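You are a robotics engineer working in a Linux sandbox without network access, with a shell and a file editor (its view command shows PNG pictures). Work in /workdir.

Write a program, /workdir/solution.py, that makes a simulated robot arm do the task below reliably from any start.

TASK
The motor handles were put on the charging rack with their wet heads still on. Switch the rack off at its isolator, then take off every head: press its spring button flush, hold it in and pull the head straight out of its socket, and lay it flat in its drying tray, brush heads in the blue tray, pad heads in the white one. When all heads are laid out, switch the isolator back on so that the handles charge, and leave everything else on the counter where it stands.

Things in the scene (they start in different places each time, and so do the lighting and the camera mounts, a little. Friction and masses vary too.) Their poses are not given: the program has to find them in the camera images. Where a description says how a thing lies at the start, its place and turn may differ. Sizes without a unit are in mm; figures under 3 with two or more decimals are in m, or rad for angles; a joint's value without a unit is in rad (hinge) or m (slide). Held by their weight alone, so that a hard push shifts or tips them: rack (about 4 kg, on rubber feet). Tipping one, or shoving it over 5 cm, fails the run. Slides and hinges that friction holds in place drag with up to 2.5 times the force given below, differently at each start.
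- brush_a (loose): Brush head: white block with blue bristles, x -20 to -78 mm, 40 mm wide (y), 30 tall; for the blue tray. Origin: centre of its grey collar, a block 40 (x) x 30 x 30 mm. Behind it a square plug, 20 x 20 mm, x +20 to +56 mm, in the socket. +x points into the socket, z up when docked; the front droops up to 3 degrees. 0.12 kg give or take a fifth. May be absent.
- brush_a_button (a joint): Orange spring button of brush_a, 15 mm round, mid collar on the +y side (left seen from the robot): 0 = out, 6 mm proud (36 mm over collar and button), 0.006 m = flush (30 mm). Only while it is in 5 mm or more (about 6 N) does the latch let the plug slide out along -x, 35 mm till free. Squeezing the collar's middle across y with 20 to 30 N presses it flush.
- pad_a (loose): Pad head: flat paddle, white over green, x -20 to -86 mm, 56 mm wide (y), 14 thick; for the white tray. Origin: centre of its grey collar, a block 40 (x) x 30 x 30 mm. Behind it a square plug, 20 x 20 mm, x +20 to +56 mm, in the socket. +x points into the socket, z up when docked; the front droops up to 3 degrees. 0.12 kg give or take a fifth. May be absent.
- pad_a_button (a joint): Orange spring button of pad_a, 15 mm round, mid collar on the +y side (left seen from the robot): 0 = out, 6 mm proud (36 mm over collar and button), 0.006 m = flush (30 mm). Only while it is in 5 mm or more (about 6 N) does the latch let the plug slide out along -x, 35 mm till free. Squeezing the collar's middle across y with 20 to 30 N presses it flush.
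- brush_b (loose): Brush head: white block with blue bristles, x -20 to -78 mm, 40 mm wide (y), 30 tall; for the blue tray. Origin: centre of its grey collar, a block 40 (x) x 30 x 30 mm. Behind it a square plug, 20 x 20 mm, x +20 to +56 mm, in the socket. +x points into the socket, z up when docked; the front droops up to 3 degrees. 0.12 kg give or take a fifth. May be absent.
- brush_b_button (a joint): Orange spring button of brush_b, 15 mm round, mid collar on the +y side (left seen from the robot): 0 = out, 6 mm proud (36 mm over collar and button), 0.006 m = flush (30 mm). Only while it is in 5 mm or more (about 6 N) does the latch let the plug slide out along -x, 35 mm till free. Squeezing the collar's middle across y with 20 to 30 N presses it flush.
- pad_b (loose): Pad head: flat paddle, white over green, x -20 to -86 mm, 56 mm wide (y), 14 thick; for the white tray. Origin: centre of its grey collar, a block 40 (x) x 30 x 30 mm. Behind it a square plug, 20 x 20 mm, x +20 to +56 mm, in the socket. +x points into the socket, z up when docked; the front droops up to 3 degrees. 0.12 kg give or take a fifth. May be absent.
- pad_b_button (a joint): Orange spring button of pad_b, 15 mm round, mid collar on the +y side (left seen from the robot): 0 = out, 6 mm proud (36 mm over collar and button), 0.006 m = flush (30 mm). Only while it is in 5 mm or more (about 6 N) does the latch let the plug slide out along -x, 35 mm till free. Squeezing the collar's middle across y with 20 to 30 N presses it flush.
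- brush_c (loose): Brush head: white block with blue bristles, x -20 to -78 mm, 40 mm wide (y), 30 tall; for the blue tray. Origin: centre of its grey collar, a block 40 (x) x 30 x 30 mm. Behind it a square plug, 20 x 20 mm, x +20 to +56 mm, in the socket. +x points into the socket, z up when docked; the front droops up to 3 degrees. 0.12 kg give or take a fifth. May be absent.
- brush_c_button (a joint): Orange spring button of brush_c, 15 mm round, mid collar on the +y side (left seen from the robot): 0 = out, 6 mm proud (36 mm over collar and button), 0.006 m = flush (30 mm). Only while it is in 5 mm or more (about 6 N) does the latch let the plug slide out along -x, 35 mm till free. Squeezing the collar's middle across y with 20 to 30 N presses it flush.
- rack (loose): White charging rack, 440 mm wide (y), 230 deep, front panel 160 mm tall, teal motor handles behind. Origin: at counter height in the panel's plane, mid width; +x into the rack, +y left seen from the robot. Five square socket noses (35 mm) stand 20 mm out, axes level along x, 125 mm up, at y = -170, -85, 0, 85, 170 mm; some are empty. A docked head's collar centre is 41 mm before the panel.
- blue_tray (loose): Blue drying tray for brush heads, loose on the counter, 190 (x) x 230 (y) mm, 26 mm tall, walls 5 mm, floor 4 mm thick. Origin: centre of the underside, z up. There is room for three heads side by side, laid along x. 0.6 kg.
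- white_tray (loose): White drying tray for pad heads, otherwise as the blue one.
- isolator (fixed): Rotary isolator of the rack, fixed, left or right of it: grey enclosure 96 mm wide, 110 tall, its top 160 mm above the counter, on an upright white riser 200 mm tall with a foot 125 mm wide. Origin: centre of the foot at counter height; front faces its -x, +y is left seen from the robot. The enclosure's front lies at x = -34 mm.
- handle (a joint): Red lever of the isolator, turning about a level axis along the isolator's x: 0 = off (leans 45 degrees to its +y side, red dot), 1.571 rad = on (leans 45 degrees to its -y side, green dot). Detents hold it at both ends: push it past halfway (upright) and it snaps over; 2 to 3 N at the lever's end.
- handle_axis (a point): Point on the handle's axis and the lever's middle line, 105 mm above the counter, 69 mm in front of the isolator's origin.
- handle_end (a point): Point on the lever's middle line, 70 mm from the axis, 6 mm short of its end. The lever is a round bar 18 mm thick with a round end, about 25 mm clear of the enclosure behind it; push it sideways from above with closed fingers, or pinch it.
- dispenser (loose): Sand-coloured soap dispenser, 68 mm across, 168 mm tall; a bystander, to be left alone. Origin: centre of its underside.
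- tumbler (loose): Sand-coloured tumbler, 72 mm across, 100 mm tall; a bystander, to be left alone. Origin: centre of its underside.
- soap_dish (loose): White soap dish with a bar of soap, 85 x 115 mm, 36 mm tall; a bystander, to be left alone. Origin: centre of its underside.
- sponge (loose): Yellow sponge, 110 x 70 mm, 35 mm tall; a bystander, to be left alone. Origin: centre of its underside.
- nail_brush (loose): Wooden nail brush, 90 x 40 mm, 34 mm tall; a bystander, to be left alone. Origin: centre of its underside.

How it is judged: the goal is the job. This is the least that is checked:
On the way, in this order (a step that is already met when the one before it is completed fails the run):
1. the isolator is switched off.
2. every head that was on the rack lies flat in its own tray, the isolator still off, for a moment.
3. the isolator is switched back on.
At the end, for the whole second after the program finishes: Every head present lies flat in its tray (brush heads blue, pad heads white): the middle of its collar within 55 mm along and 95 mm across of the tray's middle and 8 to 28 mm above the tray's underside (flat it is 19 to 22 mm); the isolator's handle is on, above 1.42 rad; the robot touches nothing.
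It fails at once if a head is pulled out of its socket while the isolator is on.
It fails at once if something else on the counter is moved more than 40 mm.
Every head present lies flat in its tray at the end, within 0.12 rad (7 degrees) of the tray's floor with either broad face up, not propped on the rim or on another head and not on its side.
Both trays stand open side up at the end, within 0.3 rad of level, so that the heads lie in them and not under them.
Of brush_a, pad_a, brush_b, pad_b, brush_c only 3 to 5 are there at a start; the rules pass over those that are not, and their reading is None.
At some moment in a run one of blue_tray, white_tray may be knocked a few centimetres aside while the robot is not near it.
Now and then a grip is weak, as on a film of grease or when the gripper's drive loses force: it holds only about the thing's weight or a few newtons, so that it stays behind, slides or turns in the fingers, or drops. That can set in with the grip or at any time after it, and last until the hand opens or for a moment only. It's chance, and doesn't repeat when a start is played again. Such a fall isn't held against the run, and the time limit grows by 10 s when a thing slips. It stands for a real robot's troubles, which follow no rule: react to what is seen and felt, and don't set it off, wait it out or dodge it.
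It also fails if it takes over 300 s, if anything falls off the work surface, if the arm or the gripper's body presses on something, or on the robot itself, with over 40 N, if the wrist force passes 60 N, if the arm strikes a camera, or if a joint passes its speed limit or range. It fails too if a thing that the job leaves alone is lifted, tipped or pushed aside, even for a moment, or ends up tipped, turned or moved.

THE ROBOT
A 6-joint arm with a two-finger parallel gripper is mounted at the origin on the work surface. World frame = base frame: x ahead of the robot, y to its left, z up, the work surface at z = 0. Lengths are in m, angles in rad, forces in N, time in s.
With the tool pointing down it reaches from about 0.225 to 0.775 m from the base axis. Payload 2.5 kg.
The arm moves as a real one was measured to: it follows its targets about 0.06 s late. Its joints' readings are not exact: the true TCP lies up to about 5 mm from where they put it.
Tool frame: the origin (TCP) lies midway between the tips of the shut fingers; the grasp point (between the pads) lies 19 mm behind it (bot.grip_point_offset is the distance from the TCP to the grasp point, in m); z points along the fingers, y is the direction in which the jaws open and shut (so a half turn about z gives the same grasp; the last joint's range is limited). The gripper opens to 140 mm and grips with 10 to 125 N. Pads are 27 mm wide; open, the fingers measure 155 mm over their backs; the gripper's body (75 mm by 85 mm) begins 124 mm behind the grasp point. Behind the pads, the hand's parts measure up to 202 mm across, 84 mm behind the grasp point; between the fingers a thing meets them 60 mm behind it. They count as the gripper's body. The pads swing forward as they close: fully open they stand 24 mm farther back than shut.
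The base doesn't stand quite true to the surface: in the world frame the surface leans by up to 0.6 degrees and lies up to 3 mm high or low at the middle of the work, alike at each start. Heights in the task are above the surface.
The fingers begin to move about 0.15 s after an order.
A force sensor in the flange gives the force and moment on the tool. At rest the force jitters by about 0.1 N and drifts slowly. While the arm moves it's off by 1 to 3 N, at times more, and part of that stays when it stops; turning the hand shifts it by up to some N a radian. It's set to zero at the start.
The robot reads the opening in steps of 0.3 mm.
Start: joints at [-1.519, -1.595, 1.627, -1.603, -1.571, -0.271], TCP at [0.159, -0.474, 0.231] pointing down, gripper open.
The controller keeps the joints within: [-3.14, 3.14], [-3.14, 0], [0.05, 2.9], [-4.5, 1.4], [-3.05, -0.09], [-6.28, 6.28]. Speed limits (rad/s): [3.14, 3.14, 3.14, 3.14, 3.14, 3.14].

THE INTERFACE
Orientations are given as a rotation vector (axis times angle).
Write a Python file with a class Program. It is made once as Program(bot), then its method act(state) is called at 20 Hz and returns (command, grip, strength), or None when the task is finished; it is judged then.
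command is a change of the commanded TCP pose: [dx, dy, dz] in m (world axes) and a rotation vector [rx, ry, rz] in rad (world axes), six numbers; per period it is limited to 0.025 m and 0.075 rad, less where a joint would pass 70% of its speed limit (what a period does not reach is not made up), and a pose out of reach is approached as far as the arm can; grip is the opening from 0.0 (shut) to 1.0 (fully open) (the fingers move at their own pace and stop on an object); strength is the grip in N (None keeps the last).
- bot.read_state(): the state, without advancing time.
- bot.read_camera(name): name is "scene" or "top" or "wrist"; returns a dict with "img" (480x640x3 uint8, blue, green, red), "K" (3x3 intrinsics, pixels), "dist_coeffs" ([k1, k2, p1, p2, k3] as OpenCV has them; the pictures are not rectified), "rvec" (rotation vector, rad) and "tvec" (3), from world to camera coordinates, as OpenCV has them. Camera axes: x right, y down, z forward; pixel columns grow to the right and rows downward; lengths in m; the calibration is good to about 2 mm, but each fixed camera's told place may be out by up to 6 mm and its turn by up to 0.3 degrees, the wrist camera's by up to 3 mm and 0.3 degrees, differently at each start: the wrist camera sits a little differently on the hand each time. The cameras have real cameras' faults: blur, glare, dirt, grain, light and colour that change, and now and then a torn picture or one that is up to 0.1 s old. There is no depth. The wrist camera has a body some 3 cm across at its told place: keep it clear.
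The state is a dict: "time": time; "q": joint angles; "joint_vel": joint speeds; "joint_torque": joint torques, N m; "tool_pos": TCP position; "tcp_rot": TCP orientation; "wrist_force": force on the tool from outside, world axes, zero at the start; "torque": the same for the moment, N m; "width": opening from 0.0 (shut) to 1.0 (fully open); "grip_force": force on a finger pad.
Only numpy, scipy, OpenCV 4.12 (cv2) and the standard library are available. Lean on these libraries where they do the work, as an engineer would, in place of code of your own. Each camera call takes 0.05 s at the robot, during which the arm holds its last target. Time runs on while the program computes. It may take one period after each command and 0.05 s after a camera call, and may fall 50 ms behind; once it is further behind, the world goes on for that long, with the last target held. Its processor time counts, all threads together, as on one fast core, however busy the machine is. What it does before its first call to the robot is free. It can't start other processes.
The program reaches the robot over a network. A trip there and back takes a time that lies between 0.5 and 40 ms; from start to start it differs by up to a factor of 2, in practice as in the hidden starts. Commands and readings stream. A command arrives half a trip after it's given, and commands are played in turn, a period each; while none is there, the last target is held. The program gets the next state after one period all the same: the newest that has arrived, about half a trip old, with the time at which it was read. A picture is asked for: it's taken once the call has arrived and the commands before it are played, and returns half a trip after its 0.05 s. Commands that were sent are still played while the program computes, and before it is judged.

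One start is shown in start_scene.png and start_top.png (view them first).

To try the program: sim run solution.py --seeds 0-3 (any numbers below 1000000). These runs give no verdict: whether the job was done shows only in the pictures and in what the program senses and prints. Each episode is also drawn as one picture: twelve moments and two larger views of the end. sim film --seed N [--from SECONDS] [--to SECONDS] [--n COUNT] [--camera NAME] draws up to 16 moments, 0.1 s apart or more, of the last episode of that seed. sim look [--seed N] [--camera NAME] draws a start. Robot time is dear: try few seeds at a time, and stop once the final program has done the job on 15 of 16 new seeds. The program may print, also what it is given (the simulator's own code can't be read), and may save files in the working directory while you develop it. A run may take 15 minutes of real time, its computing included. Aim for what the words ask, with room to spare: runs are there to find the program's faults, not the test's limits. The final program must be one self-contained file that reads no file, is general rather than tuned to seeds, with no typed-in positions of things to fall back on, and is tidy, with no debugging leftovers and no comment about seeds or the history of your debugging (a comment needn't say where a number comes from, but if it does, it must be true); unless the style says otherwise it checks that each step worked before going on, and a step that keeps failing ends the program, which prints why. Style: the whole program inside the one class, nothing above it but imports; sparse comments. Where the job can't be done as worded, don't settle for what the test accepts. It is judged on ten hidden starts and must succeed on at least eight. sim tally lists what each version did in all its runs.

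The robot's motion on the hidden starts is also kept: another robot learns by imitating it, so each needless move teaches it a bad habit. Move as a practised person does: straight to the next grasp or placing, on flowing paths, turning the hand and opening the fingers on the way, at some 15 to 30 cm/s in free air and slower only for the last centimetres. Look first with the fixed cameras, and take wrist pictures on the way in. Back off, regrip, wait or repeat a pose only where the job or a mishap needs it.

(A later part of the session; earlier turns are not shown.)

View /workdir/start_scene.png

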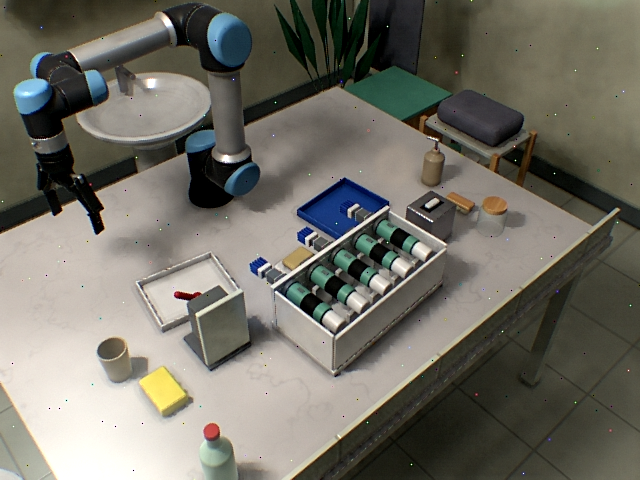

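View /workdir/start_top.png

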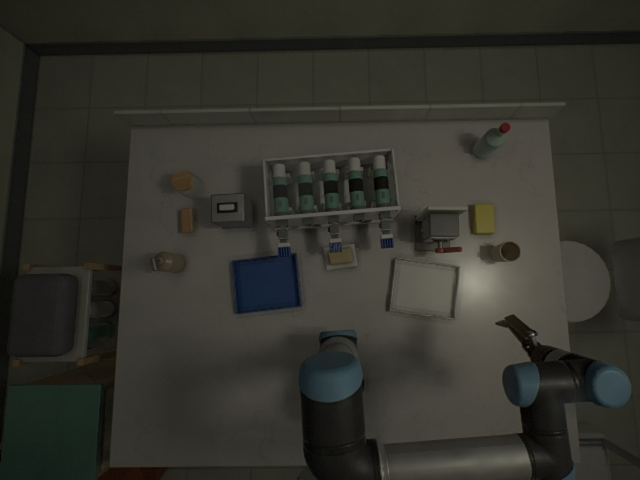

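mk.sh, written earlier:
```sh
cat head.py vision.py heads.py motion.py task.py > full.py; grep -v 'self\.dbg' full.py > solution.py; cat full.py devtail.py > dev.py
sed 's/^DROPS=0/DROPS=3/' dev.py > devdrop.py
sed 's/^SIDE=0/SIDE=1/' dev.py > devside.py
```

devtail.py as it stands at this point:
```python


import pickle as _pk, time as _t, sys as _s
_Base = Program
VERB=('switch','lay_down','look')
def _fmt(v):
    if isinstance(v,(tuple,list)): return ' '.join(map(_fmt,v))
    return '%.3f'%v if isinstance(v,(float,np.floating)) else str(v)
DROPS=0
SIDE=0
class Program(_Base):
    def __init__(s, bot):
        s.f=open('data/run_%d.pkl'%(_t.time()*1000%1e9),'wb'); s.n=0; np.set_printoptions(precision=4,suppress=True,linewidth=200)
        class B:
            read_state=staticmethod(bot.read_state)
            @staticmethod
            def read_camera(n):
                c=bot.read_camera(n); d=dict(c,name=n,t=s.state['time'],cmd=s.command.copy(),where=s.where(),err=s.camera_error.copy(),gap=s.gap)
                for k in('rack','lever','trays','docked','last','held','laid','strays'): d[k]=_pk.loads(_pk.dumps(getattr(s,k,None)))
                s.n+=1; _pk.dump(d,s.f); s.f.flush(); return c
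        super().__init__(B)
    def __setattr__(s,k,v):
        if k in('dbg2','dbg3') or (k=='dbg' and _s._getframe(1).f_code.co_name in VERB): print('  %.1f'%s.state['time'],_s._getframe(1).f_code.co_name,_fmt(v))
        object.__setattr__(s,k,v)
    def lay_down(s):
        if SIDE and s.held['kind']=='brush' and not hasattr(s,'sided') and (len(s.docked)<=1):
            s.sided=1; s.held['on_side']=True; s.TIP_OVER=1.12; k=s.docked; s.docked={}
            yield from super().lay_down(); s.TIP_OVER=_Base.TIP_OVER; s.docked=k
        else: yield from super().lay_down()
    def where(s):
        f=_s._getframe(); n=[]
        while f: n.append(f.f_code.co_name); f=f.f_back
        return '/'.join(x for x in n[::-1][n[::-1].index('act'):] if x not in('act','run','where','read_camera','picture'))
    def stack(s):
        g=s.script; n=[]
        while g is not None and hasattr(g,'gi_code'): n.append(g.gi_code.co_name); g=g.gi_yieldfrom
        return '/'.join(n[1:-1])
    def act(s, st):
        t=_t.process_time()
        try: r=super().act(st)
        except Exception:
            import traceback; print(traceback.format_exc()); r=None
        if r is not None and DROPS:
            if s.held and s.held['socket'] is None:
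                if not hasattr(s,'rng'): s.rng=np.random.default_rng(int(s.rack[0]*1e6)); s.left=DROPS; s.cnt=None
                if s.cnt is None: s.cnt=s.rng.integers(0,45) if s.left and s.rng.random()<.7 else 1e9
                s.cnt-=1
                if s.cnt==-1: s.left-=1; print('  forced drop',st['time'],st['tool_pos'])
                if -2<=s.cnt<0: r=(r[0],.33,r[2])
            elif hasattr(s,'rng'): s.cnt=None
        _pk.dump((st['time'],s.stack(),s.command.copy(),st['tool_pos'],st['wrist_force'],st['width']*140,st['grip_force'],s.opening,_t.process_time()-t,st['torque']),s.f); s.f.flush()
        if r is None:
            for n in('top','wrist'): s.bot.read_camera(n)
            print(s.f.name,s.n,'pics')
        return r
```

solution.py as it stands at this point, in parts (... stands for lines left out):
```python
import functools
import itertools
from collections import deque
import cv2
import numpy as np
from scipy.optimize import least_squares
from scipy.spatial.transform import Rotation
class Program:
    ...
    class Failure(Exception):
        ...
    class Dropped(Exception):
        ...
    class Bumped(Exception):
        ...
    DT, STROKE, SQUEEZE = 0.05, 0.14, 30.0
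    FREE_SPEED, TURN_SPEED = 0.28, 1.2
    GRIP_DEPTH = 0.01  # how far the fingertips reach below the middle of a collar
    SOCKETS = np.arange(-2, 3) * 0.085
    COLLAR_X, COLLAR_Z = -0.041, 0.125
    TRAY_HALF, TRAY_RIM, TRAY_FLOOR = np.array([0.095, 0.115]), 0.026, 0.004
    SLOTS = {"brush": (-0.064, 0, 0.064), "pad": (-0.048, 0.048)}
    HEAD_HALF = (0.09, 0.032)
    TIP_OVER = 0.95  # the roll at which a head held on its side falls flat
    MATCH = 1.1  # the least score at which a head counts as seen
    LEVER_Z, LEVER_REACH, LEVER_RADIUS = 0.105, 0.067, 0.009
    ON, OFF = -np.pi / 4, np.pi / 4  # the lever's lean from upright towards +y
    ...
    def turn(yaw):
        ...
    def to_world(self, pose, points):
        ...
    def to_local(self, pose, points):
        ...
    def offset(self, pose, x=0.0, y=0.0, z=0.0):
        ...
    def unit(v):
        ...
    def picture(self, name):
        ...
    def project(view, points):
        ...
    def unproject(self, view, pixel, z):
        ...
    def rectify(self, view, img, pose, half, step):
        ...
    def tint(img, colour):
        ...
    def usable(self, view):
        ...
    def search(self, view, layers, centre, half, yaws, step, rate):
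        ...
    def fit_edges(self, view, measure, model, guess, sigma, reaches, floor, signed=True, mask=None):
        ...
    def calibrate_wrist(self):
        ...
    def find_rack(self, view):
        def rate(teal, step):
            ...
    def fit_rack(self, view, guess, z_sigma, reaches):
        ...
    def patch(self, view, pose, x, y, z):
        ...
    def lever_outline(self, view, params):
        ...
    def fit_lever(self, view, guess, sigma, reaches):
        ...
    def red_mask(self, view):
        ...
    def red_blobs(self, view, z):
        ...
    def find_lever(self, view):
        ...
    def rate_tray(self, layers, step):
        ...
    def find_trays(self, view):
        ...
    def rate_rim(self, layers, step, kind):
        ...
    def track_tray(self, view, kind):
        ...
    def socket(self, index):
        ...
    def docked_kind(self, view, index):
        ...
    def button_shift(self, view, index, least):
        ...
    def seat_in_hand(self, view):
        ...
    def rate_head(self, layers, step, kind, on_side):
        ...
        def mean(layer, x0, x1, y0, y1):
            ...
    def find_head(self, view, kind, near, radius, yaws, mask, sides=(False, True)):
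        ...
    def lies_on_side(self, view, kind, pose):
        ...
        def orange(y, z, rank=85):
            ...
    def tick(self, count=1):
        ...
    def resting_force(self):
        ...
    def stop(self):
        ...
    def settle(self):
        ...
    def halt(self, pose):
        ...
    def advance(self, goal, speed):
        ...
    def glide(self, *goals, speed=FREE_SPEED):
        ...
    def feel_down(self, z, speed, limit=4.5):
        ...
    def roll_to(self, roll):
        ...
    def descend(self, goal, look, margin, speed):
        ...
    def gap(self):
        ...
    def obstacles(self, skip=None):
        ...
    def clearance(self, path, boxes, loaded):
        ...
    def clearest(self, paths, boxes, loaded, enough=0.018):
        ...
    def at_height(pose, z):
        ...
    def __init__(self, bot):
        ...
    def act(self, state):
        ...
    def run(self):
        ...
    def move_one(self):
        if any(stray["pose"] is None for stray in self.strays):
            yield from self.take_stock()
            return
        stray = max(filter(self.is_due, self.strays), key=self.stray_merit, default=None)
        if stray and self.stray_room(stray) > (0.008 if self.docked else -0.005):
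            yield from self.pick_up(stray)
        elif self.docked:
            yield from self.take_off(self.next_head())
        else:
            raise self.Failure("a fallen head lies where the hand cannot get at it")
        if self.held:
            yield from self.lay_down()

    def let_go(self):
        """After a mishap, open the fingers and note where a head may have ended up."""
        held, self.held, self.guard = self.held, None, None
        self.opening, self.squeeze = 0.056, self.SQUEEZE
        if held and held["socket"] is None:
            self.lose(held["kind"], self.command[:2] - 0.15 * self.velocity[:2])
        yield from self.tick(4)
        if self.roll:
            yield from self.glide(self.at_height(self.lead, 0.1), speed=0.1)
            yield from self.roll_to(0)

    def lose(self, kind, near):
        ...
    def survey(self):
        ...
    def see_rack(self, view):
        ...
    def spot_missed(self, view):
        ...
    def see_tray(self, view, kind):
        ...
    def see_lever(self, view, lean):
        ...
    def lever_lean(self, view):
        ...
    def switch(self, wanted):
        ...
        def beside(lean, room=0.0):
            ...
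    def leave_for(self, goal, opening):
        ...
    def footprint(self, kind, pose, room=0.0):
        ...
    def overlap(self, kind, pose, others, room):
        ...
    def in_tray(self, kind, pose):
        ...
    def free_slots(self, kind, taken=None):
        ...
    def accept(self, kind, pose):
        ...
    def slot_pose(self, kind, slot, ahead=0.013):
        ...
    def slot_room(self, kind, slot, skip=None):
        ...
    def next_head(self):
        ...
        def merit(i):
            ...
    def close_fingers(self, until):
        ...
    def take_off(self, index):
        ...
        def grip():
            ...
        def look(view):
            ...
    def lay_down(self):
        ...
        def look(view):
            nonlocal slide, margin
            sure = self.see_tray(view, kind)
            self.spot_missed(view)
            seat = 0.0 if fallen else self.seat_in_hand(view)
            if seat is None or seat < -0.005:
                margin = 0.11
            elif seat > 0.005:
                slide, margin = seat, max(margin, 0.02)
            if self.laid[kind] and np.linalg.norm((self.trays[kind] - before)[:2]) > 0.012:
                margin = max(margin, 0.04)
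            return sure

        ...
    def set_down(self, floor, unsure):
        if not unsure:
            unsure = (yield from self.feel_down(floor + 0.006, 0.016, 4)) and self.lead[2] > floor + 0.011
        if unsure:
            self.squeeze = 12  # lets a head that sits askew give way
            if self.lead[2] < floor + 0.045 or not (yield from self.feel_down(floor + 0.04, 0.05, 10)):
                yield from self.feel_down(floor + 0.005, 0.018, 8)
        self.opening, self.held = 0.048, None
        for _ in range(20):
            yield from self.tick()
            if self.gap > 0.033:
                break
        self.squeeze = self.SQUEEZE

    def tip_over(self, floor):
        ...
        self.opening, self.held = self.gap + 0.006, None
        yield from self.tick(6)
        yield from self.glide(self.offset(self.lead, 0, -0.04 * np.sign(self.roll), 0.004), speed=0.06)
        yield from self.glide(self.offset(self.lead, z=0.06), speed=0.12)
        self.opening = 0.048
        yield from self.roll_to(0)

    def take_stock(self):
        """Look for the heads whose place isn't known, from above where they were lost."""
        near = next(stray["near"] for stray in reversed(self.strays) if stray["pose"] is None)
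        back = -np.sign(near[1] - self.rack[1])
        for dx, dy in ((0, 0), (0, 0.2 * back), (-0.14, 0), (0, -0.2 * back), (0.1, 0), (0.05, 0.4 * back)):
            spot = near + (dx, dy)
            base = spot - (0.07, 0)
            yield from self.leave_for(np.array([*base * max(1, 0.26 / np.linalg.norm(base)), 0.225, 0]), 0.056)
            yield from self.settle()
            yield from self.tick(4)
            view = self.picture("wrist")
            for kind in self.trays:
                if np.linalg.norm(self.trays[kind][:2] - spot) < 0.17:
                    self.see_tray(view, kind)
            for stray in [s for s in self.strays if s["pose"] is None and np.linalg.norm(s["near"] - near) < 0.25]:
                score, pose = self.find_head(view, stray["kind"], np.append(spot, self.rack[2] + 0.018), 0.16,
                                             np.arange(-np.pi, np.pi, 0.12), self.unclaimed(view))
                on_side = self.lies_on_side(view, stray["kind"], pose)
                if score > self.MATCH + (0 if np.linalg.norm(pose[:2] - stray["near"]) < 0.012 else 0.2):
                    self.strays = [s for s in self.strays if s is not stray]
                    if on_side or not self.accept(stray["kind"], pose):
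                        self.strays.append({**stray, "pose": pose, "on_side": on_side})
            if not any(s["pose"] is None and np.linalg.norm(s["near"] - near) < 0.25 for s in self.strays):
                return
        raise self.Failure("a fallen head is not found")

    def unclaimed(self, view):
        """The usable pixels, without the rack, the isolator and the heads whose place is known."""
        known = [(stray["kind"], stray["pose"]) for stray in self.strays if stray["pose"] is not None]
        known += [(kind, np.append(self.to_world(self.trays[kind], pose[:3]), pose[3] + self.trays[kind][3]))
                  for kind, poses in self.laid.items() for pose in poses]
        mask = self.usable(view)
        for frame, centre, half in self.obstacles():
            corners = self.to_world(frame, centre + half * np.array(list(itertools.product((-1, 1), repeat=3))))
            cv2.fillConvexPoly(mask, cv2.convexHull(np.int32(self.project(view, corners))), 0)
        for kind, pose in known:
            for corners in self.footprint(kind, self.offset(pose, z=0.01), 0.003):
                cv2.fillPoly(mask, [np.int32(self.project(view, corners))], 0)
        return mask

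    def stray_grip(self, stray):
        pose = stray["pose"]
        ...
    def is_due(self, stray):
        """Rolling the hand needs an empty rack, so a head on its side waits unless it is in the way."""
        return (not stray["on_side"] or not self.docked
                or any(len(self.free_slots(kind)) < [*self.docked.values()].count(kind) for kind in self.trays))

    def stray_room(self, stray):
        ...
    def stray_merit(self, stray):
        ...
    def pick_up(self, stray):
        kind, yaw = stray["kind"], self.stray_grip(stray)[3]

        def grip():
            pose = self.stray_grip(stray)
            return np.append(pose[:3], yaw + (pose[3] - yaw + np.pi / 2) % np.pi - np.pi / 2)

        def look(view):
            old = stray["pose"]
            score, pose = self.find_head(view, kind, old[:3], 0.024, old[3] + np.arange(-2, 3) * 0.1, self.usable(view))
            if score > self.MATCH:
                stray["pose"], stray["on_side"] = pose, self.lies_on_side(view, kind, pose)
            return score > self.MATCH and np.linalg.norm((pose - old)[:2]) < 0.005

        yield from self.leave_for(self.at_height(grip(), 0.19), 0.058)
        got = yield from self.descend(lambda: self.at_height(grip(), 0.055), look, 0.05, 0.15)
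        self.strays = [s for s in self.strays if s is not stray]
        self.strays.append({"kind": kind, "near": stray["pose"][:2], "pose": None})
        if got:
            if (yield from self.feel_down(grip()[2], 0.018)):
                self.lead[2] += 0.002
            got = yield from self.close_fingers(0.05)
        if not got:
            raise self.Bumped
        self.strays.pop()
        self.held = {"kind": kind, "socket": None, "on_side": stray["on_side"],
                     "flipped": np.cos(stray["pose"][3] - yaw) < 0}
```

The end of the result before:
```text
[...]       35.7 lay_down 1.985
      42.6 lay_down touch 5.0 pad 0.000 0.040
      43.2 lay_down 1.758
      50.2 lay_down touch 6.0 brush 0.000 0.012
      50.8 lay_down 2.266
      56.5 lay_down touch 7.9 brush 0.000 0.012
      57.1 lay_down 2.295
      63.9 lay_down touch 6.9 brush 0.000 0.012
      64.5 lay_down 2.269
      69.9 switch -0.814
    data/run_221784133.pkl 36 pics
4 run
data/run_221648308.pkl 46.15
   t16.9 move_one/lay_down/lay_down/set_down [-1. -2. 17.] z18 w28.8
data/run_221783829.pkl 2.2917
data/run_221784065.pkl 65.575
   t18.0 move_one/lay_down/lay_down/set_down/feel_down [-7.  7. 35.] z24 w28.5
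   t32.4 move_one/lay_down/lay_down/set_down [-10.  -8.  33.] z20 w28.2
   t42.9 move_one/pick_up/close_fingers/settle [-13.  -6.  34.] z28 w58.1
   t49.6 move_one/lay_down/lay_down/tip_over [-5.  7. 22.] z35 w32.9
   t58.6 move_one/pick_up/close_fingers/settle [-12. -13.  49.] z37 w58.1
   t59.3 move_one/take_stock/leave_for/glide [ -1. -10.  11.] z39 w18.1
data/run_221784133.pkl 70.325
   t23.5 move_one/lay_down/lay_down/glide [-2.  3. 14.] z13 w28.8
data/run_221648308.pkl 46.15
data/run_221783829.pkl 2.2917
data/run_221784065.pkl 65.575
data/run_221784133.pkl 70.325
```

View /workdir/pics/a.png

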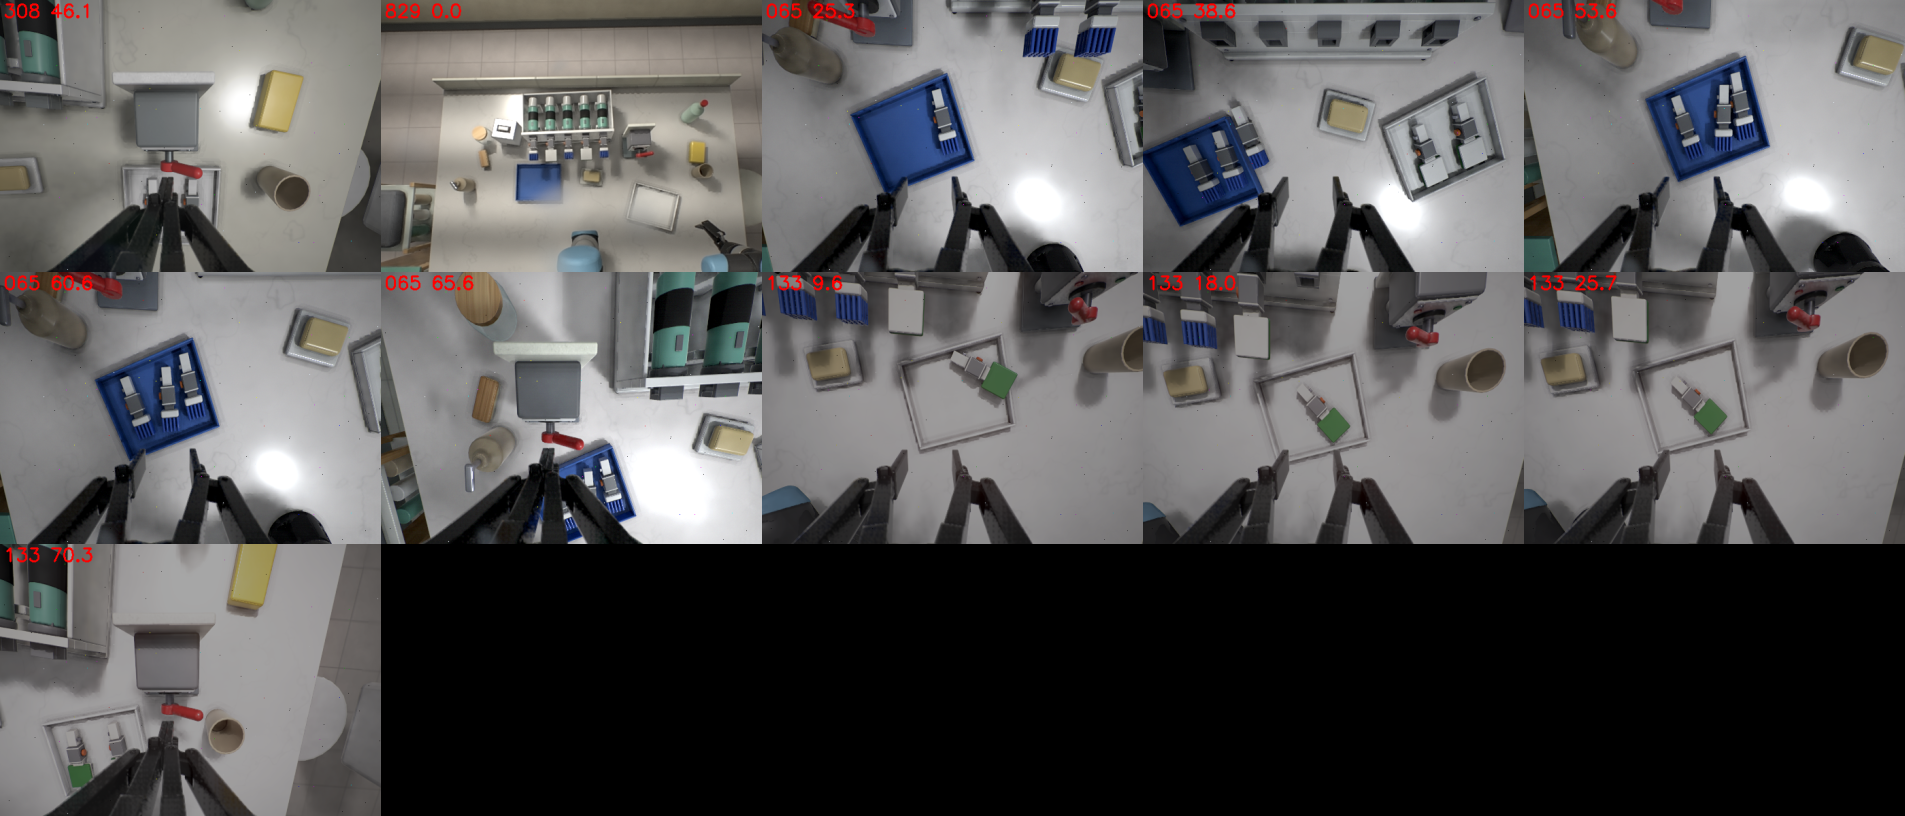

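```bash
cd /workdir; sed -i "s/%(_t.time()\*1000%1e9)/%(_t.time()*1e6%1e12)/" devtail.py; sim film --seed 22 --from 13.5 --to 23.5 --n 9 --camera wrist; grep -o "def [a-z_]*" solution.py | sort | uniq -d; wc -l head.py vision.py heads.py motion.py task.py
```

```text
picture: /workdir/pics/part_1_22.png
def grip
def look
   35 head.py
  257 vision.py
  147 heads.py
  124 motion.py
  456 task.py
 1019 total
```

View /workdir/pics/part_1_22.png

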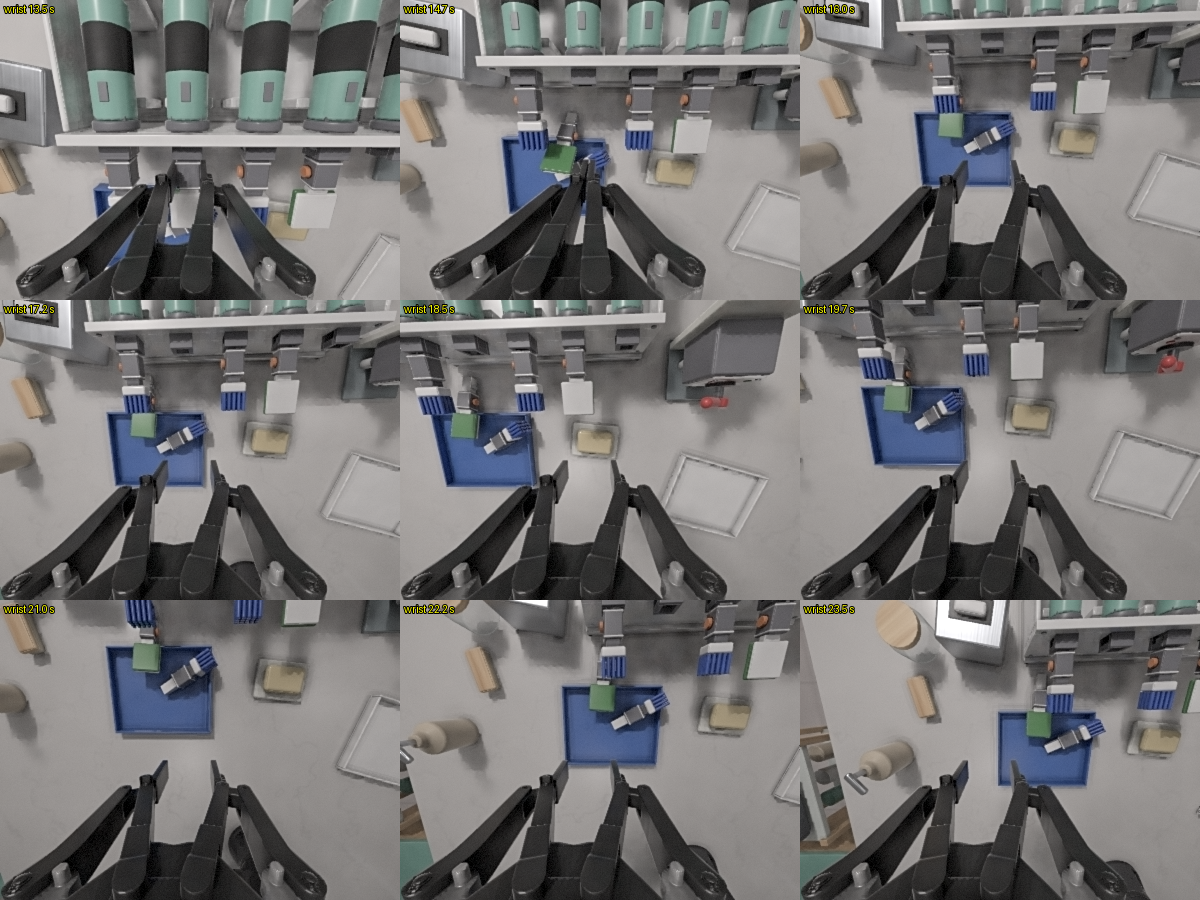

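```bash
cd /workdir; python3 - <<'E'
def rep(a,b):
    global s
    assert a in s,a
    s=s.replace(a,b)
s=open('task.py').read()
rep('''        if any(stray["pose"] is None for stray in self.strays):
''','''        if self.missing():
''')
rep('''    def let_go(self):''','''    def missing(self):
        """The heads to look for now. One that may be hidden under the docked heads waits until they are gone."""
        return [stray for stray in self.strays if stray["pose"] is None and not (stray.get("hidden") and self.docked)]

    def let_go(self):''')
a=s.index("    def take_stock");b=s.index("    def unclaimed")
s=s[:a]+'''    def take_stock(self):
        """Look for missing heads from above where they were lost, then further afield."""
        near = self.missing()[-1]["near"]
        wanted = [stray for stray in self.missing() if np.linalg.norm(stray["near"] - near) < 0.25]
        back = 0.2 * np.sign(self.rack[1] - near[1])
        spots = near + [(0, 0), (0, back), (-0.14, 0), (0, -back), (0.1, 0), (0.05, 2 * back)]
        for spot in spots[:2] if self.docked else spots:
            base = spot - (0.07, 0)
            yield from self.leave_for(np.array([*base * max(1, 0.26 / np.linalg.norm(base)), 0.225, 0]), 0.056)
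            yield from self.settle()
            yield from self.tick(4)
            view = self.picture("wrist")
            for kind in self.trays:
                if np.linalg.norm(self.trays[kind][:2] - spot) < 0.17:
                    self.see_tray(view, kind)
            wanted = [stray for stray in wanted if not self.locate(stray, view, spot)]
            if not wanted:
                return
        if not self.docked:
            raise self.Failure("a fallen head is not found")
        for stray in wanted:
            stray["hidden"] = True

    def locate(self, stray, view, spot):
        kind = stray["kind"]
        score, pose = self.find_head(view, kind, np.append(spot, self.rack[2] + 0.018), 0.16,
                                     np.arange(-np.pi, np.pi, 0.12), self.unclaimed(view))
        self.dbg3 = kind, score, pose
        if score < self.MATCH + (0 if np.linalg.norm(pose[:2] - stray["near"]) < 0.012 else 0.2):
            return False
        self.strays = [other for other in self.strays if other is not stray]
        on_side = self.lies_on_side(view, kind, pose)
        if on_side or not self.accept(kind, pose):
            self.strays.append({"kind": kind, "pose": pose, "on_side": on_side})
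        return True

'''+s[b:]
rep('''        return (not stray["on_side"] or not self.docked
                or any(len(self.free_slots(kind)) < [*self.docked.values()].count(kind) for kind in self.trays))''','''        crowded = any(len(self.free_slots(kind)) < [*self.docked.values()].count(kind) for kind in self.trays)
        return stray["pose"] is not None and (not stray["on_side"] or not self.docked or crowded)''')
rep("            if self.laid[kind] and np.linalg.norm((self.trays[kind] - before)[:2]) > 0.012:","            knocked = self.laid[kind] and np.linalg.norm((self.trays[kind] - before)[:2]) > 0.012\n            if knocked or any(stray[\"pose\"] is None for stray in self.strays):")
rep("self.at_height(grip(), 0.055), look, 0.05, 0.15)","self.at_height(grip(), 0.058), look, 0.05, 0.15)")
rep("self.feel_down(grip()[2], 0.018)","self.feel_down(grip()[2], 0.012, 3.5)")
rep("self.feel_down(floor + 0.005, 0.018, 8)","self.feel_down(floor + 0.005, 0.016, 8)")
open('task.py','w').write(s)
E
sh mk.sh; sed -n '/---- motion ----/,$p' solution.py; awk 'length>125' solution.py | wc -l
```

```text
    # ---- motion ----

    def tick(self, count=1):
        """Let control periods pass. The command trails the lead point through a smoothing window."""
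        for _ in range(count):
            self.trail.append(self.lead.copy())
            command = self.window @ np.array(self.trail)
            change, self.command = command - self.command, command
            self.velocity = change[:3] / self.DT
            before, self.rot = self.rot, Rotation.from_euler("xz", [np.pi + self.roll, command[3]])
            yield np.append(change[:3], (self.rot * before.inv()).as_rotvec()), self.opening / self.STROKE, self.squeeze
            self.forces.append(np.array(self.state["wrist_force"]))
            if self.held and self.gap < 0.022:
                self.lead = self.command + np.append(self.velocity[:2] * 0.2, (0, 0))
                raise self.Dropped
            latched = self.held and self.held["socket"] is not None and self.gap > 0.032
            if latched or (self.guard and np.linalg.norm(self.forces[-1] - self.resting_force()) > self.guard):
                self.stop()
                raise self.Bumped

    def resting_force(self):
        return np.median(self.forces, axis=0)

    def stop(self):
        """Hold the hand where it is now, short of where it was sent."""
        self.halt(np.append(self.state["tool_pos"], self.command[3]))

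    def settle(self):
        while abs(self.command - self.lead).max() > 1e-4:
            yield from self.tick()

    def halt(self, pose):
        self.lead = pose.copy()
        self.trail.extend([self.lead.copy()] * len(self.window))

    def advance(self, goal, speed):
        gap = goal - self.lead
        periods = max(np.linalg.norm(gap[:3]) / speed, abs(gap[3]) / self.TURN_SPEED) / self.DT
        self.lead = self.lead + gap / max(periods, 1)
        return periods <= 1

    def glide(self, *goals, speed=FREE_SPEED):
        for goal in goals:
            arrived = False
            while not arrived:
                arrived = self.advance(goal, speed)
                yield from self.tick()

    def feel_down(self, z, speed, limit=4.5):
        """Creep down to z; True if something is touched on the way."""
        rest, bottom = self.resting_force(), self.at_height(self.lead, z)
        while self.command[2] > z + 3e-4:
            self.advance(bottom, speed)
            yield from self.tick()
            if (self.forces[-1] - rest)[2] > limit:
                self.stop()
                return True
        return False

    def roll_to(self, roll):
        start = self.roll
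        for share in np.linspace(0, np.pi, 30):
            self.roll = start + (roll - start) * (1 - np.cos(share)) / 2
            yield from self.tick()

    def descend(self, goal, look, margin, speed):
        """Come down on goal(), no nearer than margin until look() is satisfied with a wrist picture."""
        sure, tries, wait = False, 0, 0
        while True:
            target = self.offset(goal(), z=0 if sure else margin)
            aside = np.linalg.norm((target - self.lead)[:2])
            if aside > speed * self.DT:
                target[2] = max(target[2], self.lead[2] - 0.3 * aside)
            if self.advance(target, speed) and sure:
                return True
            yield from self.tick()
            wait -= 1
            if not sure and wait <= 0 and np.linalg.norm(self.velocity[:2]) < 0.04:
                sure, tries, wait = look(self.picture("wrist")), tries + 1, 2
                if not sure and tries >= 8:
                    return False

    @property
    def gap(self):
        return self.state["width"] * self.STROKE

    # ---- free space ----

    def obstacles(self, skip=None):
        """Boxes as (frame, centre, half size)."""
        boxes = [(self.rack, (0.105, 0, 0.08), (0.125, 0.22, 0.08)),
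                 (self.lever, (0, 0.023, 0.128), (0.01, 0.036, 0.036)),
                 (self.lever, (0.06, 0, 0.08), (0.04, 0.05, 0.08)),
                 (self.lever, (0.105, 0, 0.1), (0.012, 0.063, 0.1))]
        return boxes + [(self.socket(i), (-0.033, 0, 0), (0.053, 0.028, 0.017)) for i in self.docked if i != skip]

    def clearance(self, path, boxes, loaded):
        slabs = [(0, 0.014, 0.035), (0.03, 0.014, 0.035), (0.06, 0.016, 0.055), (0.09, 0.02, 0.08),
                 (0.12, 0.02, 0.08), (0.145, 0.038, 0.06), (0.175, 0.038, 0.045)]
        body = [(a * x, b * y, z) for z, x, y in slabs for a in (-1, 1) for b in (-1, -0.5, 0, 0.5, 1)]
        if loaded:
            body += [(x, b * y, z) for x, y in ((-0.086, 0.028), (-0.055, 0.028), (-0.028, 0.028), (0.03, 0.012),
                                                (0.056, 0.01)) for b in (-1, 0, 1) for z in (-0.01, 0.023)]
        poses = [pose for a, b in zip(path, path[1:])
                 for pose in np.linspace(a, b, 2 + int(np.linalg.norm((b - a)[:3]) / 0.025))] or path
        body = np.array(body)
        points = np.vstack([self.to_world(pose, body) for pose in poses])
        return min((abs(self.to_local(frame, points) - centre) - half).max(1).min() for frame, centre, half in boxes)

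    def clearest(self, paths, boxes, loaded, enough=0.018):
        """The shortest path with enough room, else the one with most."""
        best = (-np.inf, None)
        for path in sorted(paths, key=lambda p: np.linalg.norm(np.diff(p, axis=0)[:, :3], axis=1).sum()):
            room = self.clearance(path, boxes, loaded)
            if room > best[0] + 0.001:
                best = (room, path)
            if room >= enough:
                break
        return best[1]

    @staticmethod
    def at_height(pose, z):
        return np.array([pose[0], pose[1], z, pose[3]])

    # ---- the job ----

    def __init__(self, bot):
        cv2.setNumThreads(1)
        self.bot = bot
        self.state = bot.read_state()
        self.rot, self.roll = Rotation.from_rotvec(self.state["tcp_rot"]), 0.0
        self.command = np.append(self.state["tool_pos"], self.rot.as_euler("xyz")[2])
        self.window = np.hanning(11)[1:-1] / np.hanning(11).sum()
        self.trail = deque(maxlen=len(self.window))
        self.halt(self.command)
        self.velocity = np.zeros(3)
        self.opening, self.squeeze = self.STROKE, self.SQUEEZE
        self.held, self.guard = None, None
        self.forces = deque([np.zeros(3)], maxlen=21)
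        self.camera_error = np.zeros(3)
        self.laid, self.strays, self.tried = {"brush": [], "pad": []}, [], set()
        self.script = self.run()

    def act(self, state):
        self.state = state
        try:
            return next(self.script, None)
        except self.Failure as failure:
            print("Stopped:", failure)
            return None

    def run(self):
        self.survey()
        yield from self.switch(self.OFF)
        steps = 0
        while self.docked or self.strays:
            steps += 1
            if steps > 30:
                raise self.Failure("heads keep slipping, sticking or landing badly")
            try:
                yield from self.move_one()
            except (self.Dropped, self.Bumped) as mishap:
                print(f"{type(mishap).__name__} at {self.state['time']:.1f} s")
                yield from self.let_go()
        yield from self.switch(self.ON)
        yield from self.settle()

    def move_one(self):
        if self.missing():
            yield from self.take_stock()
            return
        stray = max(filter(self.is_due, self.strays), key=self.stray_merit, default=None)
        if stray and self.stray_room(stray) > (0.008 if self.docked else -0.005):
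            yield from self.pick_up(stray)
        elif self.docked:
            yield from self.take_off(self.next_head())
        else:
            raise self.Failure("a fallen head lies where the hand cannot get at it")
        if self.held:
            yield from self.lay_down()

    def missing(self):
        """The heads to look for now. One that may be hidden under the docked heads waits until they are gone."""
        return [stray for stray in self.strays if stray["pose"] is None and not (stray.get("hidden") and self.docked)]

    def let_go(self):
        """After a mishap, open the fingers and note where a head may have ended up."""
        held, self.held, self.guard = self.held, None, None
        self.opening, self.squeeze = 0.056, self.SQUEEZE
        if held and held["socket"] is None:
            self.lose(held["kind"], self.command[:2] - 0.15 * self.velocity[:2])
        yield from self.tick(4)
        if self.roll:
            yield from self.glide(self.at_height(self.lead, 0.1), speed=0.1)
            yield from self.roll_to(0)

    def lose(self, kind, near):
        """A head has to be looked for, and so have those it may have disturbed."""
        for other, tray in self.trays.items():
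            if np.linalg.norm(tray[:2] - near) < 0.2:
                self.strays += [{"kind": other, "near": self.to_world(tray, pose[:3])[:2], "pose": None}
                                for pose in self.laid[other]]
                self.laid[other] = []
        self.strays.append({"kind": kind, "near": near, "pose": None})

    def survey(self):
        any(self.calibrate_wrist() for _ in range(3))
        for _ in range(6):
            view = self.picture("top")
            view["img"] = np.median([view["img"], self.picture("top")["img"], self.picture("top")["img"]], axis=0)
            self.rack = self.find_rack(view)
            self.lever = None if self.rack is None else self.find_lever(view)
            if self.lever is None:
                continue
            self.trays = self.find_trays(view)
            self.docked = {i: kind for i in range(5) if (kind := self.docked_kind(view, i))}
            if self.trays and len(self.docked) >= 3:
                self.doubted = set(range(5)) - set(self.docked)
                return
        raise self.Failure("the rack, its heads, the isolator and the trays were not all found")

    def see_rack(self, view):
        pose = self.fit_rack(view, self.rack, 0.005, (18, 6, 2))
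        if pose is None:
            return False
        change, self.rack = pose - self.rack, pose
        self.spot_missed(view)
        return np.linalg.norm(change[:3]) < 0.004

    def spot_missed(self, view):
        for index in sorted(self.doubted):
            shift = self.button_shift(view, index, 0.35)
            if shift is not None and abs(shift) < 0.006:
                self.doubted.remove(index)
                self.docked[index] = self.docked_kind(view, index) or "pad"

    def see_tray(self, view, kind):
        pose = self.track_tray(view, kind)
        if pose is None:
            return False
        change, self.trays[kind] = pose - self.trays[kind], pose
        return np.linalg.norm(change[:2]) < 0.016 and abs(change[2]) < 0.004

    def see_lever(self, view, lean):
        guess = np.append(self.lever, lean)
        middle = self.to_world(self.lever, [0, 0.03 * np.sin(lean), 0.127])
        blob = min(self.red_blobs(view, middle[2]), key=lambda b: np.linalg.norm(b - middle), default=None)
        if blob is None or np.linalg.norm(blob - middle) > 0.04:
            return False
        guess[:2] += (blob - middle)[:2]
        params, hits = self.fit_lever(view, guess, (0.01, 0.01, 1e-4, 0.05, 1e-3), (8, 4, 2))
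        if hits < 14:
            return False
        change, self.lever = params[:4] - self.lever, params[:4]
        return np.linalg.norm(change[:2]) < 0.004

    def lever_lean(self, view):
        """The lever's lean as a wrist picture shows it."""
        leans, radii = np.arange(-0.8, 0.81, 0.05), np.linspace(0.02, 0.07, 11)
        points = np.dstack([np.zeros((len(leans), len(radii))), np.outer(np.sin(leans), radii),
                            self.LEVER_Z + np.outer(np.cos(leans), radii)])
        grid = np.float32(self.project(view, self.to_world(self.lever, points)))
        red = cv2.remap(self.red_mask(view), grid, None, cv2.INTER_NEAREST)
        covered = np.flatnonzero(red.mean(1) > 0.8)
        if not len(covered):
            return None
        guess = np.append(self.lever, leans[covered[abs(leans[covered]).argmax()]])
        params, hits = self.fit_lever(view, guess, (0.003, 0.002, 0.001, 0.05, 0.2), (10, 4, 2))
        return params[4] if hits >= 14 else None

    def switch(self, wanted):
        """Push the lever over with shut fingers, following the arc of its end."""
        way = np.sign(wanted)

        def beside(lean, room=0.0):
            past = max(way * lean, 0)
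            room += 0.0075 + self.LEVER_RADIUS / np.cos(past) + 0.014 * np.tan(past)
            return self.offset(self.lever, 0, self.LEVER_REACH * np.sin(lean) - way * room,
                               self.LEVER_Z + self.LEVER_REACH * np.cos(lean) - 0.014)

        lean = -wanted
        for attempt in range(4):
            yield from self.leave_for(self.offset(beside(lean, 0.012), z=0.095), 0)
            try:
                self.guard = 15
                if not (yield from self.descend(lambda: beside(lean, 0.012), lambda v: self.see_lever(v, lean), 0.045,
                                                0.025 if attempt else 0.15)):
                    raise self.Failure("the wrist camera does not find the lever")
                yield from self.tick()
                self.guard = 35
                yield from self.glide(*map(beside, np.linspace(lean, way * (0.55 + 0.06 * attempt), 8)), speed=0.09)
            except self.Bumped:
                print("The lever resists")
            self.guard = None
            yield from self.glide(self.at_height(self.offset(self.lead, y=-way * 0.006), 0.215), speed=0.17)
            leans = []
            for _ in range(5):
                seen = self.lever_lean(self.picture("wrist"))
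                if seen is not None and way * seen > 0.72:
                    return
                leans += [] if seen is None else [seen]
                yield from self.tick(3)
            if not leans:
                raise self.Failure("the lever is not seen after the push")
            lean = np.clip(np.median(leans), self.ON, self.OFF)
        raise self.Failure("the lever does not go over")

    def leave_for(self, goal, opening):
        """Travel empty-handed to a point above the next thing, setting the fingers once they are clear."""
        start = self.lead.copy()
        paths = [[start, self.at_height(start, max(z, start[2])), goal] for z in (0.1, 0.15, 0.19, goal[2])]
        path = self.clearest(paths, self.obstacles(), False, 0.025)
        yield from self.glide(path[1])
        while not self.advance(goal, self.FREE_SPEED):
            if self.command[2] > 0.06:
                self.opening = opening
            yield from self.tick()
        self.opening = opening
        yield from self.tick()

    def footprint(self, kind, pose, room=0.0):
        """The corners of a head's parts, seen from above."""
        tip, half = (-0.078, 0.02) if kind == "brush" else (-0.086, 0.028)
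        return [np.float32(self.to_world(pose, [(x0 - room, -y - room, 0), (x0 - room, y + room, 0),
                                                (x1 + room, y + room, 0), (x1 + room, -y - room, 0)]))
                for x0, x1, y in ((tip, -0.028, half), (-0.028, 0.02, 0.02), (0.02, 0.056, 0.01))]

    def overlap(self, kind, pose, others, room):
        return any(cv2.intersectConvexConvex(a[:, :2].copy(), b[:, :2].copy())[0] > 1e-6 for other in others
                   for a in self.footprint(kind, pose, room) for b in self.footprint(kind, other))

    def in_tray(self, kind, pose):
        return np.append(self.to_local(self.trays[kind], pose[:3]), pose[3] - self.trays[kind][3])

    def free_slots(self, kind, taken=None):
        if taken is None:
            taken = self.laid[kind] + [self.in_tray(kind, s["pose"]) for s in self.strays if s["pose"] is not None]
        return [y for y in self.SLOTS[kind] if not self.overlap(kind, np.array([0.013, y, 0, 0]), taken, 0.011)]

    def accept(self, kind, pose):
        """Count a head as laid if it is clear of its tray's rim and of other heads, and leaves room for the rest."""
        local = self.in_tray(kind, pose)
        to_come = [*self.docked.values(), *(stray["kind"] for stray in self.strays)].count(kind)
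        flat = ((abs(np.vstack(self.footprint(kind, local))[:, :2]) < self.TRAY_HALF - 0.006).all()
                and (abs(local[:2]) < (0.048, 0.088)).all() and not self.overlap(kind, local, self.laid[kind], 0.001))
        if flat and len(self.free_slots(kind, self.laid[kind] + [local])) >= to_come:
            self.laid[kind].append(local)
            return True
        return False

    def slot_pose(self, kind, slot, ahead=0.013):
        """The hand's pose for a slot. The button, springing out, nudges the head to -y."""
        return self.offset(self.trays[kind], ahead, slot + 0.002, self.TRAY_FLOOR + 0.015 - self.GRIP_DEPTH)

    def slot_room(self, kind, slot, skip=None):
        pose = self.slot_pose(kind, slot)
        return round(min(self.clearance([pose, self.at_height(pose, 0.16)], self.obstacles(skip), True), 0.02), 3)

    def next_head(self):
        """The head with the roomiest way down into its tray, and of those the nearest."""
        def merit(i):
            kind = self.docked[i]
            room = max((self.slot_room(kind, y, i) for y in self.free_slots(kind)), default=-1)
            return room, -np.linalg.norm(self.socket(i)[:2] - self.lead[:2])
        return max(self.docked, key=merit)

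    def close_fingers(self, until):
        """Close to a firm grip narrower than until, regripping if it is feeble; False if the fingers meet."""
        for _ in range(3):
            self.opening = 0
            yield from self.settle()
            for _ in range(12):
                yield from self.tick()
                if self.gap < 0.022:
                    return False
                if self.gap < until and self.state["grip_force"] > 15:
                    return True
            print("The grip is feeble")
            self.opening = 0.056
            yield from self.tick(6)
        raise self.Bumped

    def take_off(self, index):
        kind, shift, gone = self.docked[index], 0.0, False

        def grip():
            return self.offset(self.socket(index), -shift, 0, -self.GRIP_DEPTH)

        def look(view):
            nonlocal kind, shift, gone
            if not self.see_rack(view):
                return False
            if index in self.tried:
                seen = self.button_shift(view, index, 0.1)
                gone, shift = seen is None, max(seen or 0.0, 0.0)
            elif self.docked_kind(view, index) == "brush":
                kind = self.docked[index] = "brush"
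            return not gone

        yield from self.leave_for(self.offset(grip(), z=0.1), 0.056)
        there = yield from self.descend(grip, look, 0.04, 0.14)
        if not there and not gone:
            raise self.Failure("the wrist camera does not find the rack")
        if there:
            yield from self.tick(4)
            there = yield from self.close_fingers(0.03)
        if not there:
            self.opening = 0.056
            del self.docked[index]
            if index in self.tried:
                self.lose(kind, self.offset(self.socket(index), -0.05)[:2])
            return
        self.tried.add(index)
        self.held, self.guard = {"kind": kind, "socket": index, "flipped": False, "on_side": False}, 18
        yield from self.glide(self.offset(self.lead, -0.01), speed=0.05)
        yield from self.glide(self.offset(self.lead, shift - 0.046), speed=0.1)
        self.held["socket"], self.guard = None, 25
        del self.docked[index]

    def lay_down(self):
        kind, on_side, flipped = self.held["kind"], self.held["on_side"], self.held["flipped"]
        ahead, fallen, tip = -0.013 if flipped else 0.013, self.lead[2] < 0.1, on_side and not self.docked
        slots = self.free_slots(kind)
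        if not slots:
            raise self.Failure(f"there is no room in the tray for another {kind} head")
        slot = max(slots, key=lambda y: (self.slot_room(kind, y), (1 if on_side else -1)
                                         * np.linalg.norm(self.slot_pose(kind, y)[:2] - self.rack[:2])))
        start, end = self.lead.copy(), self.slot_pose(kind, slot, ahead)
        turns = [(0, 0.12), (0, 0.19)] if fallen else [(0.03, 0.145), (0.07, 0.15), (0.11, 0.15), (0.035, 0.19)]
        path = self.clearest([[start, self.at_height(self.offset(start, -back), high), self.at_height(end, over)]
                              for back, high in turns for over in (0.16, 0.195)], self.obstacles(), True)
        yield from self.glide(path[1], speed=0.18)
        yield from self.glide(path[2])

        # The margin is the height from which the hand feels its way down.
        before, slide, margin = self.trays[kind].copy(), 0.0, 0.06 if tip else 0.035 if fallen else 0.012

        def look(view):
            nonlocal slide, margin
            sure = self.see_tray(view, kind)
            self.spot_missed(view)
            seat = 0.0 if fallen else self.seat_in_hand(view)
            if seat is None or seat < -0.005:
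                margin = 0.11
            elif seat > 0.005:
                slide, margin = seat, max(margin, 0.02)
            knocked = self.laid[kind] and np.linalg.norm((self.trays[kind] - before)[:2]) > 0.012
            if knocked or any(stray["pose"] is None for stray in self.strays):
                margin = max(margin, 0.04)
            return sure

        if not (yield from self.descend(lambda: self.offset(self.slot_pose(kind, slot, ahead - slide), z=margin),
                                        look, 0.06, 0.18)):
            raise self.Failure("the wrist camera does not find the tray")
        floor, self.guard = self.slot_pose(kind, slot)[2], None
        yield from self.tip_over(floor) if tip else self.set_down(floor, margin > 0.015)
        doubtful = on_side or self.lead[2] > floor + 0.02
        head = self.at_height(self.offset(self.lead, slide), floor + self.GRIP_DEPTH) + [0, 0, 0, np.pi * flipped]
        yield from self.glide(self.at_height(self.lead, 0.14), speed=0.22)
        for _ in range(0 if doubtful else 3):
            view = self.picture("wrist")
            score, pose = self.find_head(view, kind, head[:3], 0.016, head[3] + np.array([-0.1, 0, 0.1]),
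                                         self.usable(view), sides=(False,))
            if score > self.MATCH and self.accept(kind, pose):
                return
            yield from self.tick(2)
        self.lose(kind, head[:2])

    def set_down(self, floor, unsure):
        if not unsure:
            unsure = (yield from self.feel_down(floor + 0.006, 0.016, 4)) and self.lead[2] > floor + 0.011
        if unsure:
            self.squeeze = 12  # lets a head that sits askew give way
            if self.lead[2] < floor + 0.045 or not (yield from self.feel_down(floor + 0.04, 0.05, 10)):
                yield from self.feel_down(floor + 0.005, 0.016, 8)
        self.opening, self.held = 0.048, None
        for _ in range(20):
            yield from self.tick()
            if self.gap > 0.033:
                break
        self.squeeze = self.SQUEEZE

    def tip_over(self, floor):
        """Stand a head on its edge, past its balance, and draw the lower finger out from under it."""
        yield from self.roll_to(np.copysign(self.TIP_OVER, self.lead[1]))
        yield from self.feel_down(floor + 0.008, 0.016)
        self.opening, self.held = self.gap + 0.006, None
        yield from self.tick(6)
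        yield from self.glide(self.offset(self.lead, 0, -0.04 * np.sign(self.roll), 0.004), speed=0.06)
        yield from self.glide(self.offset(self.lead, z=0.06), speed=0.12)
        self.opening = 0.048
        yield from self.roll_to(0)

    def take_stock(self):
        """Look for missing heads from above where they were lost, then further afield."""
        near = self.missing()[-1]["near"]
        wanted = [stray for stray in self.missing() if np.linalg.norm(stray["near"] - near) < 0.25]
        back = 0.2 * np.sign(self.rack[1] - near[1])
        spots = near + [(0, 0), (0, back), (-0.14, 0), (0, -back), (0.1, 0), (0.05, 2 * back)]
        for spot in spots[:2] if self.docked else spots:
            base = spot - (0.07, 0)
            yield from self.leave_for(np.array([*base * max(1, 0.26 / np.linalg.norm(base)), 0.225, 0]), 0.056)
            yield from self.settle()
            yield from self.tick(4)
            view = self.picture("wrist")
            for kind in self.trays:
                if np.linalg.norm(self.trays[kind][:2] - spot) < 0.17:
                    self.see_tray(view, kind)
            wanted = [stray for stray in wanted if not self.locate(stray, view, spot)]
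            if not wanted:
                return
        if not self.docked:
            raise self.Failure("a fallen head is not found")
        for stray in wanted:
            stray["hidden"] = True

    def locate(self, stray, view, spot):
        kind = stray["kind"]
        score, pose = self.find_head(view, kind, np.append(spot, self.rack[2] + 0.018), 0.16,
                                     np.arange(-np.pi, np.pi, 0.12), self.unclaimed(view))
        if score < self.MATCH + (0 if np.linalg.norm(pose[:2] - stray["near"]) < 0.012 else 0.2):
            return False
        self.strays = [other for other in self.strays if other is not stray]
        on_side = self.lies_on_side(view, kind, pose)
        if on_side or not self.accept(kind, pose):
            self.strays.append({"kind": kind, "pose": pose, "on_side": on_side})
        return True

    def unclaimed(self, view):
        """The usable pixels, without the rack, the isolator and the heads whose place is known."""
        known = [(stray["kind"], stray["pose"]) for stray in self.strays if stray["pose"] is not None]
        known += [(kind, np.append(self.to_world(self.trays[kind], pose[:3]), pose[3] + self.trays[kind][3]))
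                  for kind, poses in self.laid.items() for pose in poses]
        mask = self.usable(view)
        for frame, centre, half in self.obstacles():
            corners = self.to_world(frame, centre + half * np.array(list(itertools.product((-1, 1), repeat=3))))
            cv2.fillConvexPoly(mask, cv2.convexHull(np.int32(self.project(view, corners))), 0)
        for kind, pose in known:
            for corners in self.footprint(kind, self.offset(pose, z=0.01), 0.003):
                cv2.fillPoly(mask, [np.int32(self.project(view, corners))], 0)
        return mask

    def stray_grip(self, stray):
        pose = stray["pose"]
        in_tray = any((abs(self.to_local(tray, pose[:3])[:2]) < self.TRAY_HALF).all() for tray in self.trays.values())
        return np.array([*pose[:2], self.rack[2] + (0.016 if stray["on_side"] else 0.007) + self.TRAY_FLOOR * in_tray,
                         (pose[3] + np.pi / 2) % np.pi - np.pi / 2])

    def is_due(self, stray):
        """Rolling the hand needs an empty rack, so a head on its side waits unless it is in the way."""
        crowded = any(len(self.free_slots(kind)) < [*self.docked.values()].count(kind) for kind in self.trays)
        return stray["pose"] is not None and (not stray["on_side"] or not self.docked or crowded)

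    def stray_room(self, stray):
        grip = self.stray_grip(stray)
        return self.clearance([grip, self.at_height(grip, 0.2)], self.obstacles(), False)

    def stray_merit(self, stray):
        """Fallen heads that can be reached come first, and of those the ones that block a tray."""
        return min(self.stray_room(stray), 0.01), -min(np.linalg.norm((t - stray["pose"])[:2]) for t in self.trays.values())

    def pick_up(self, stray):
        kind, yaw = stray["kind"], self.stray_grip(stray)[3]

        def grip():
            pose = self.stray_grip(stray)
            return np.append(pose[:3], yaw + (pose[3] - yaw + np.pi / 2) % np.pi - np.pi / 2)

        def look(view):
            old = stray["pose"]
            score, pose = self.find_head(view, kind, old[:3], 0.024, old[3] + np.arange(-2, 3) * 0.1, self.usable(view))
            if score > self.MATCH:
                stray["pose"], stray["on_side"] = pose, self.lies_on_side(view, kind, pose)
            return score > self.MATCH and np.linalg.norm((pose - old)[:2]) < 0.005

        yield from self.leave_for(self.at_height(grip(), 0.19), 0.058)
        got = yield from self.descend(lambda: self.at_height(grip(), 0.058), look, 0.05, 0.15)
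        self.strays = [s for s in self.strays if s is not stray]
        self.strays.append({"kind": kind, "near": stray["pose"][:2], "pose": None})
        if got:
            if (yield from self.feel_down(grip()[2], 0.012, 3.5)):
                self.lead[2] += 0.002
            got = yield from self.close_fingers(0.05)
        if not got:
            raise self.Bumped
        self.strays.pop()
        self.held = {"kind": kind, "socket": None, "on_side": stray["on_side"],
                     "flipped": np.cos(stray["pose"][3] - yaw) < 0}
3
```

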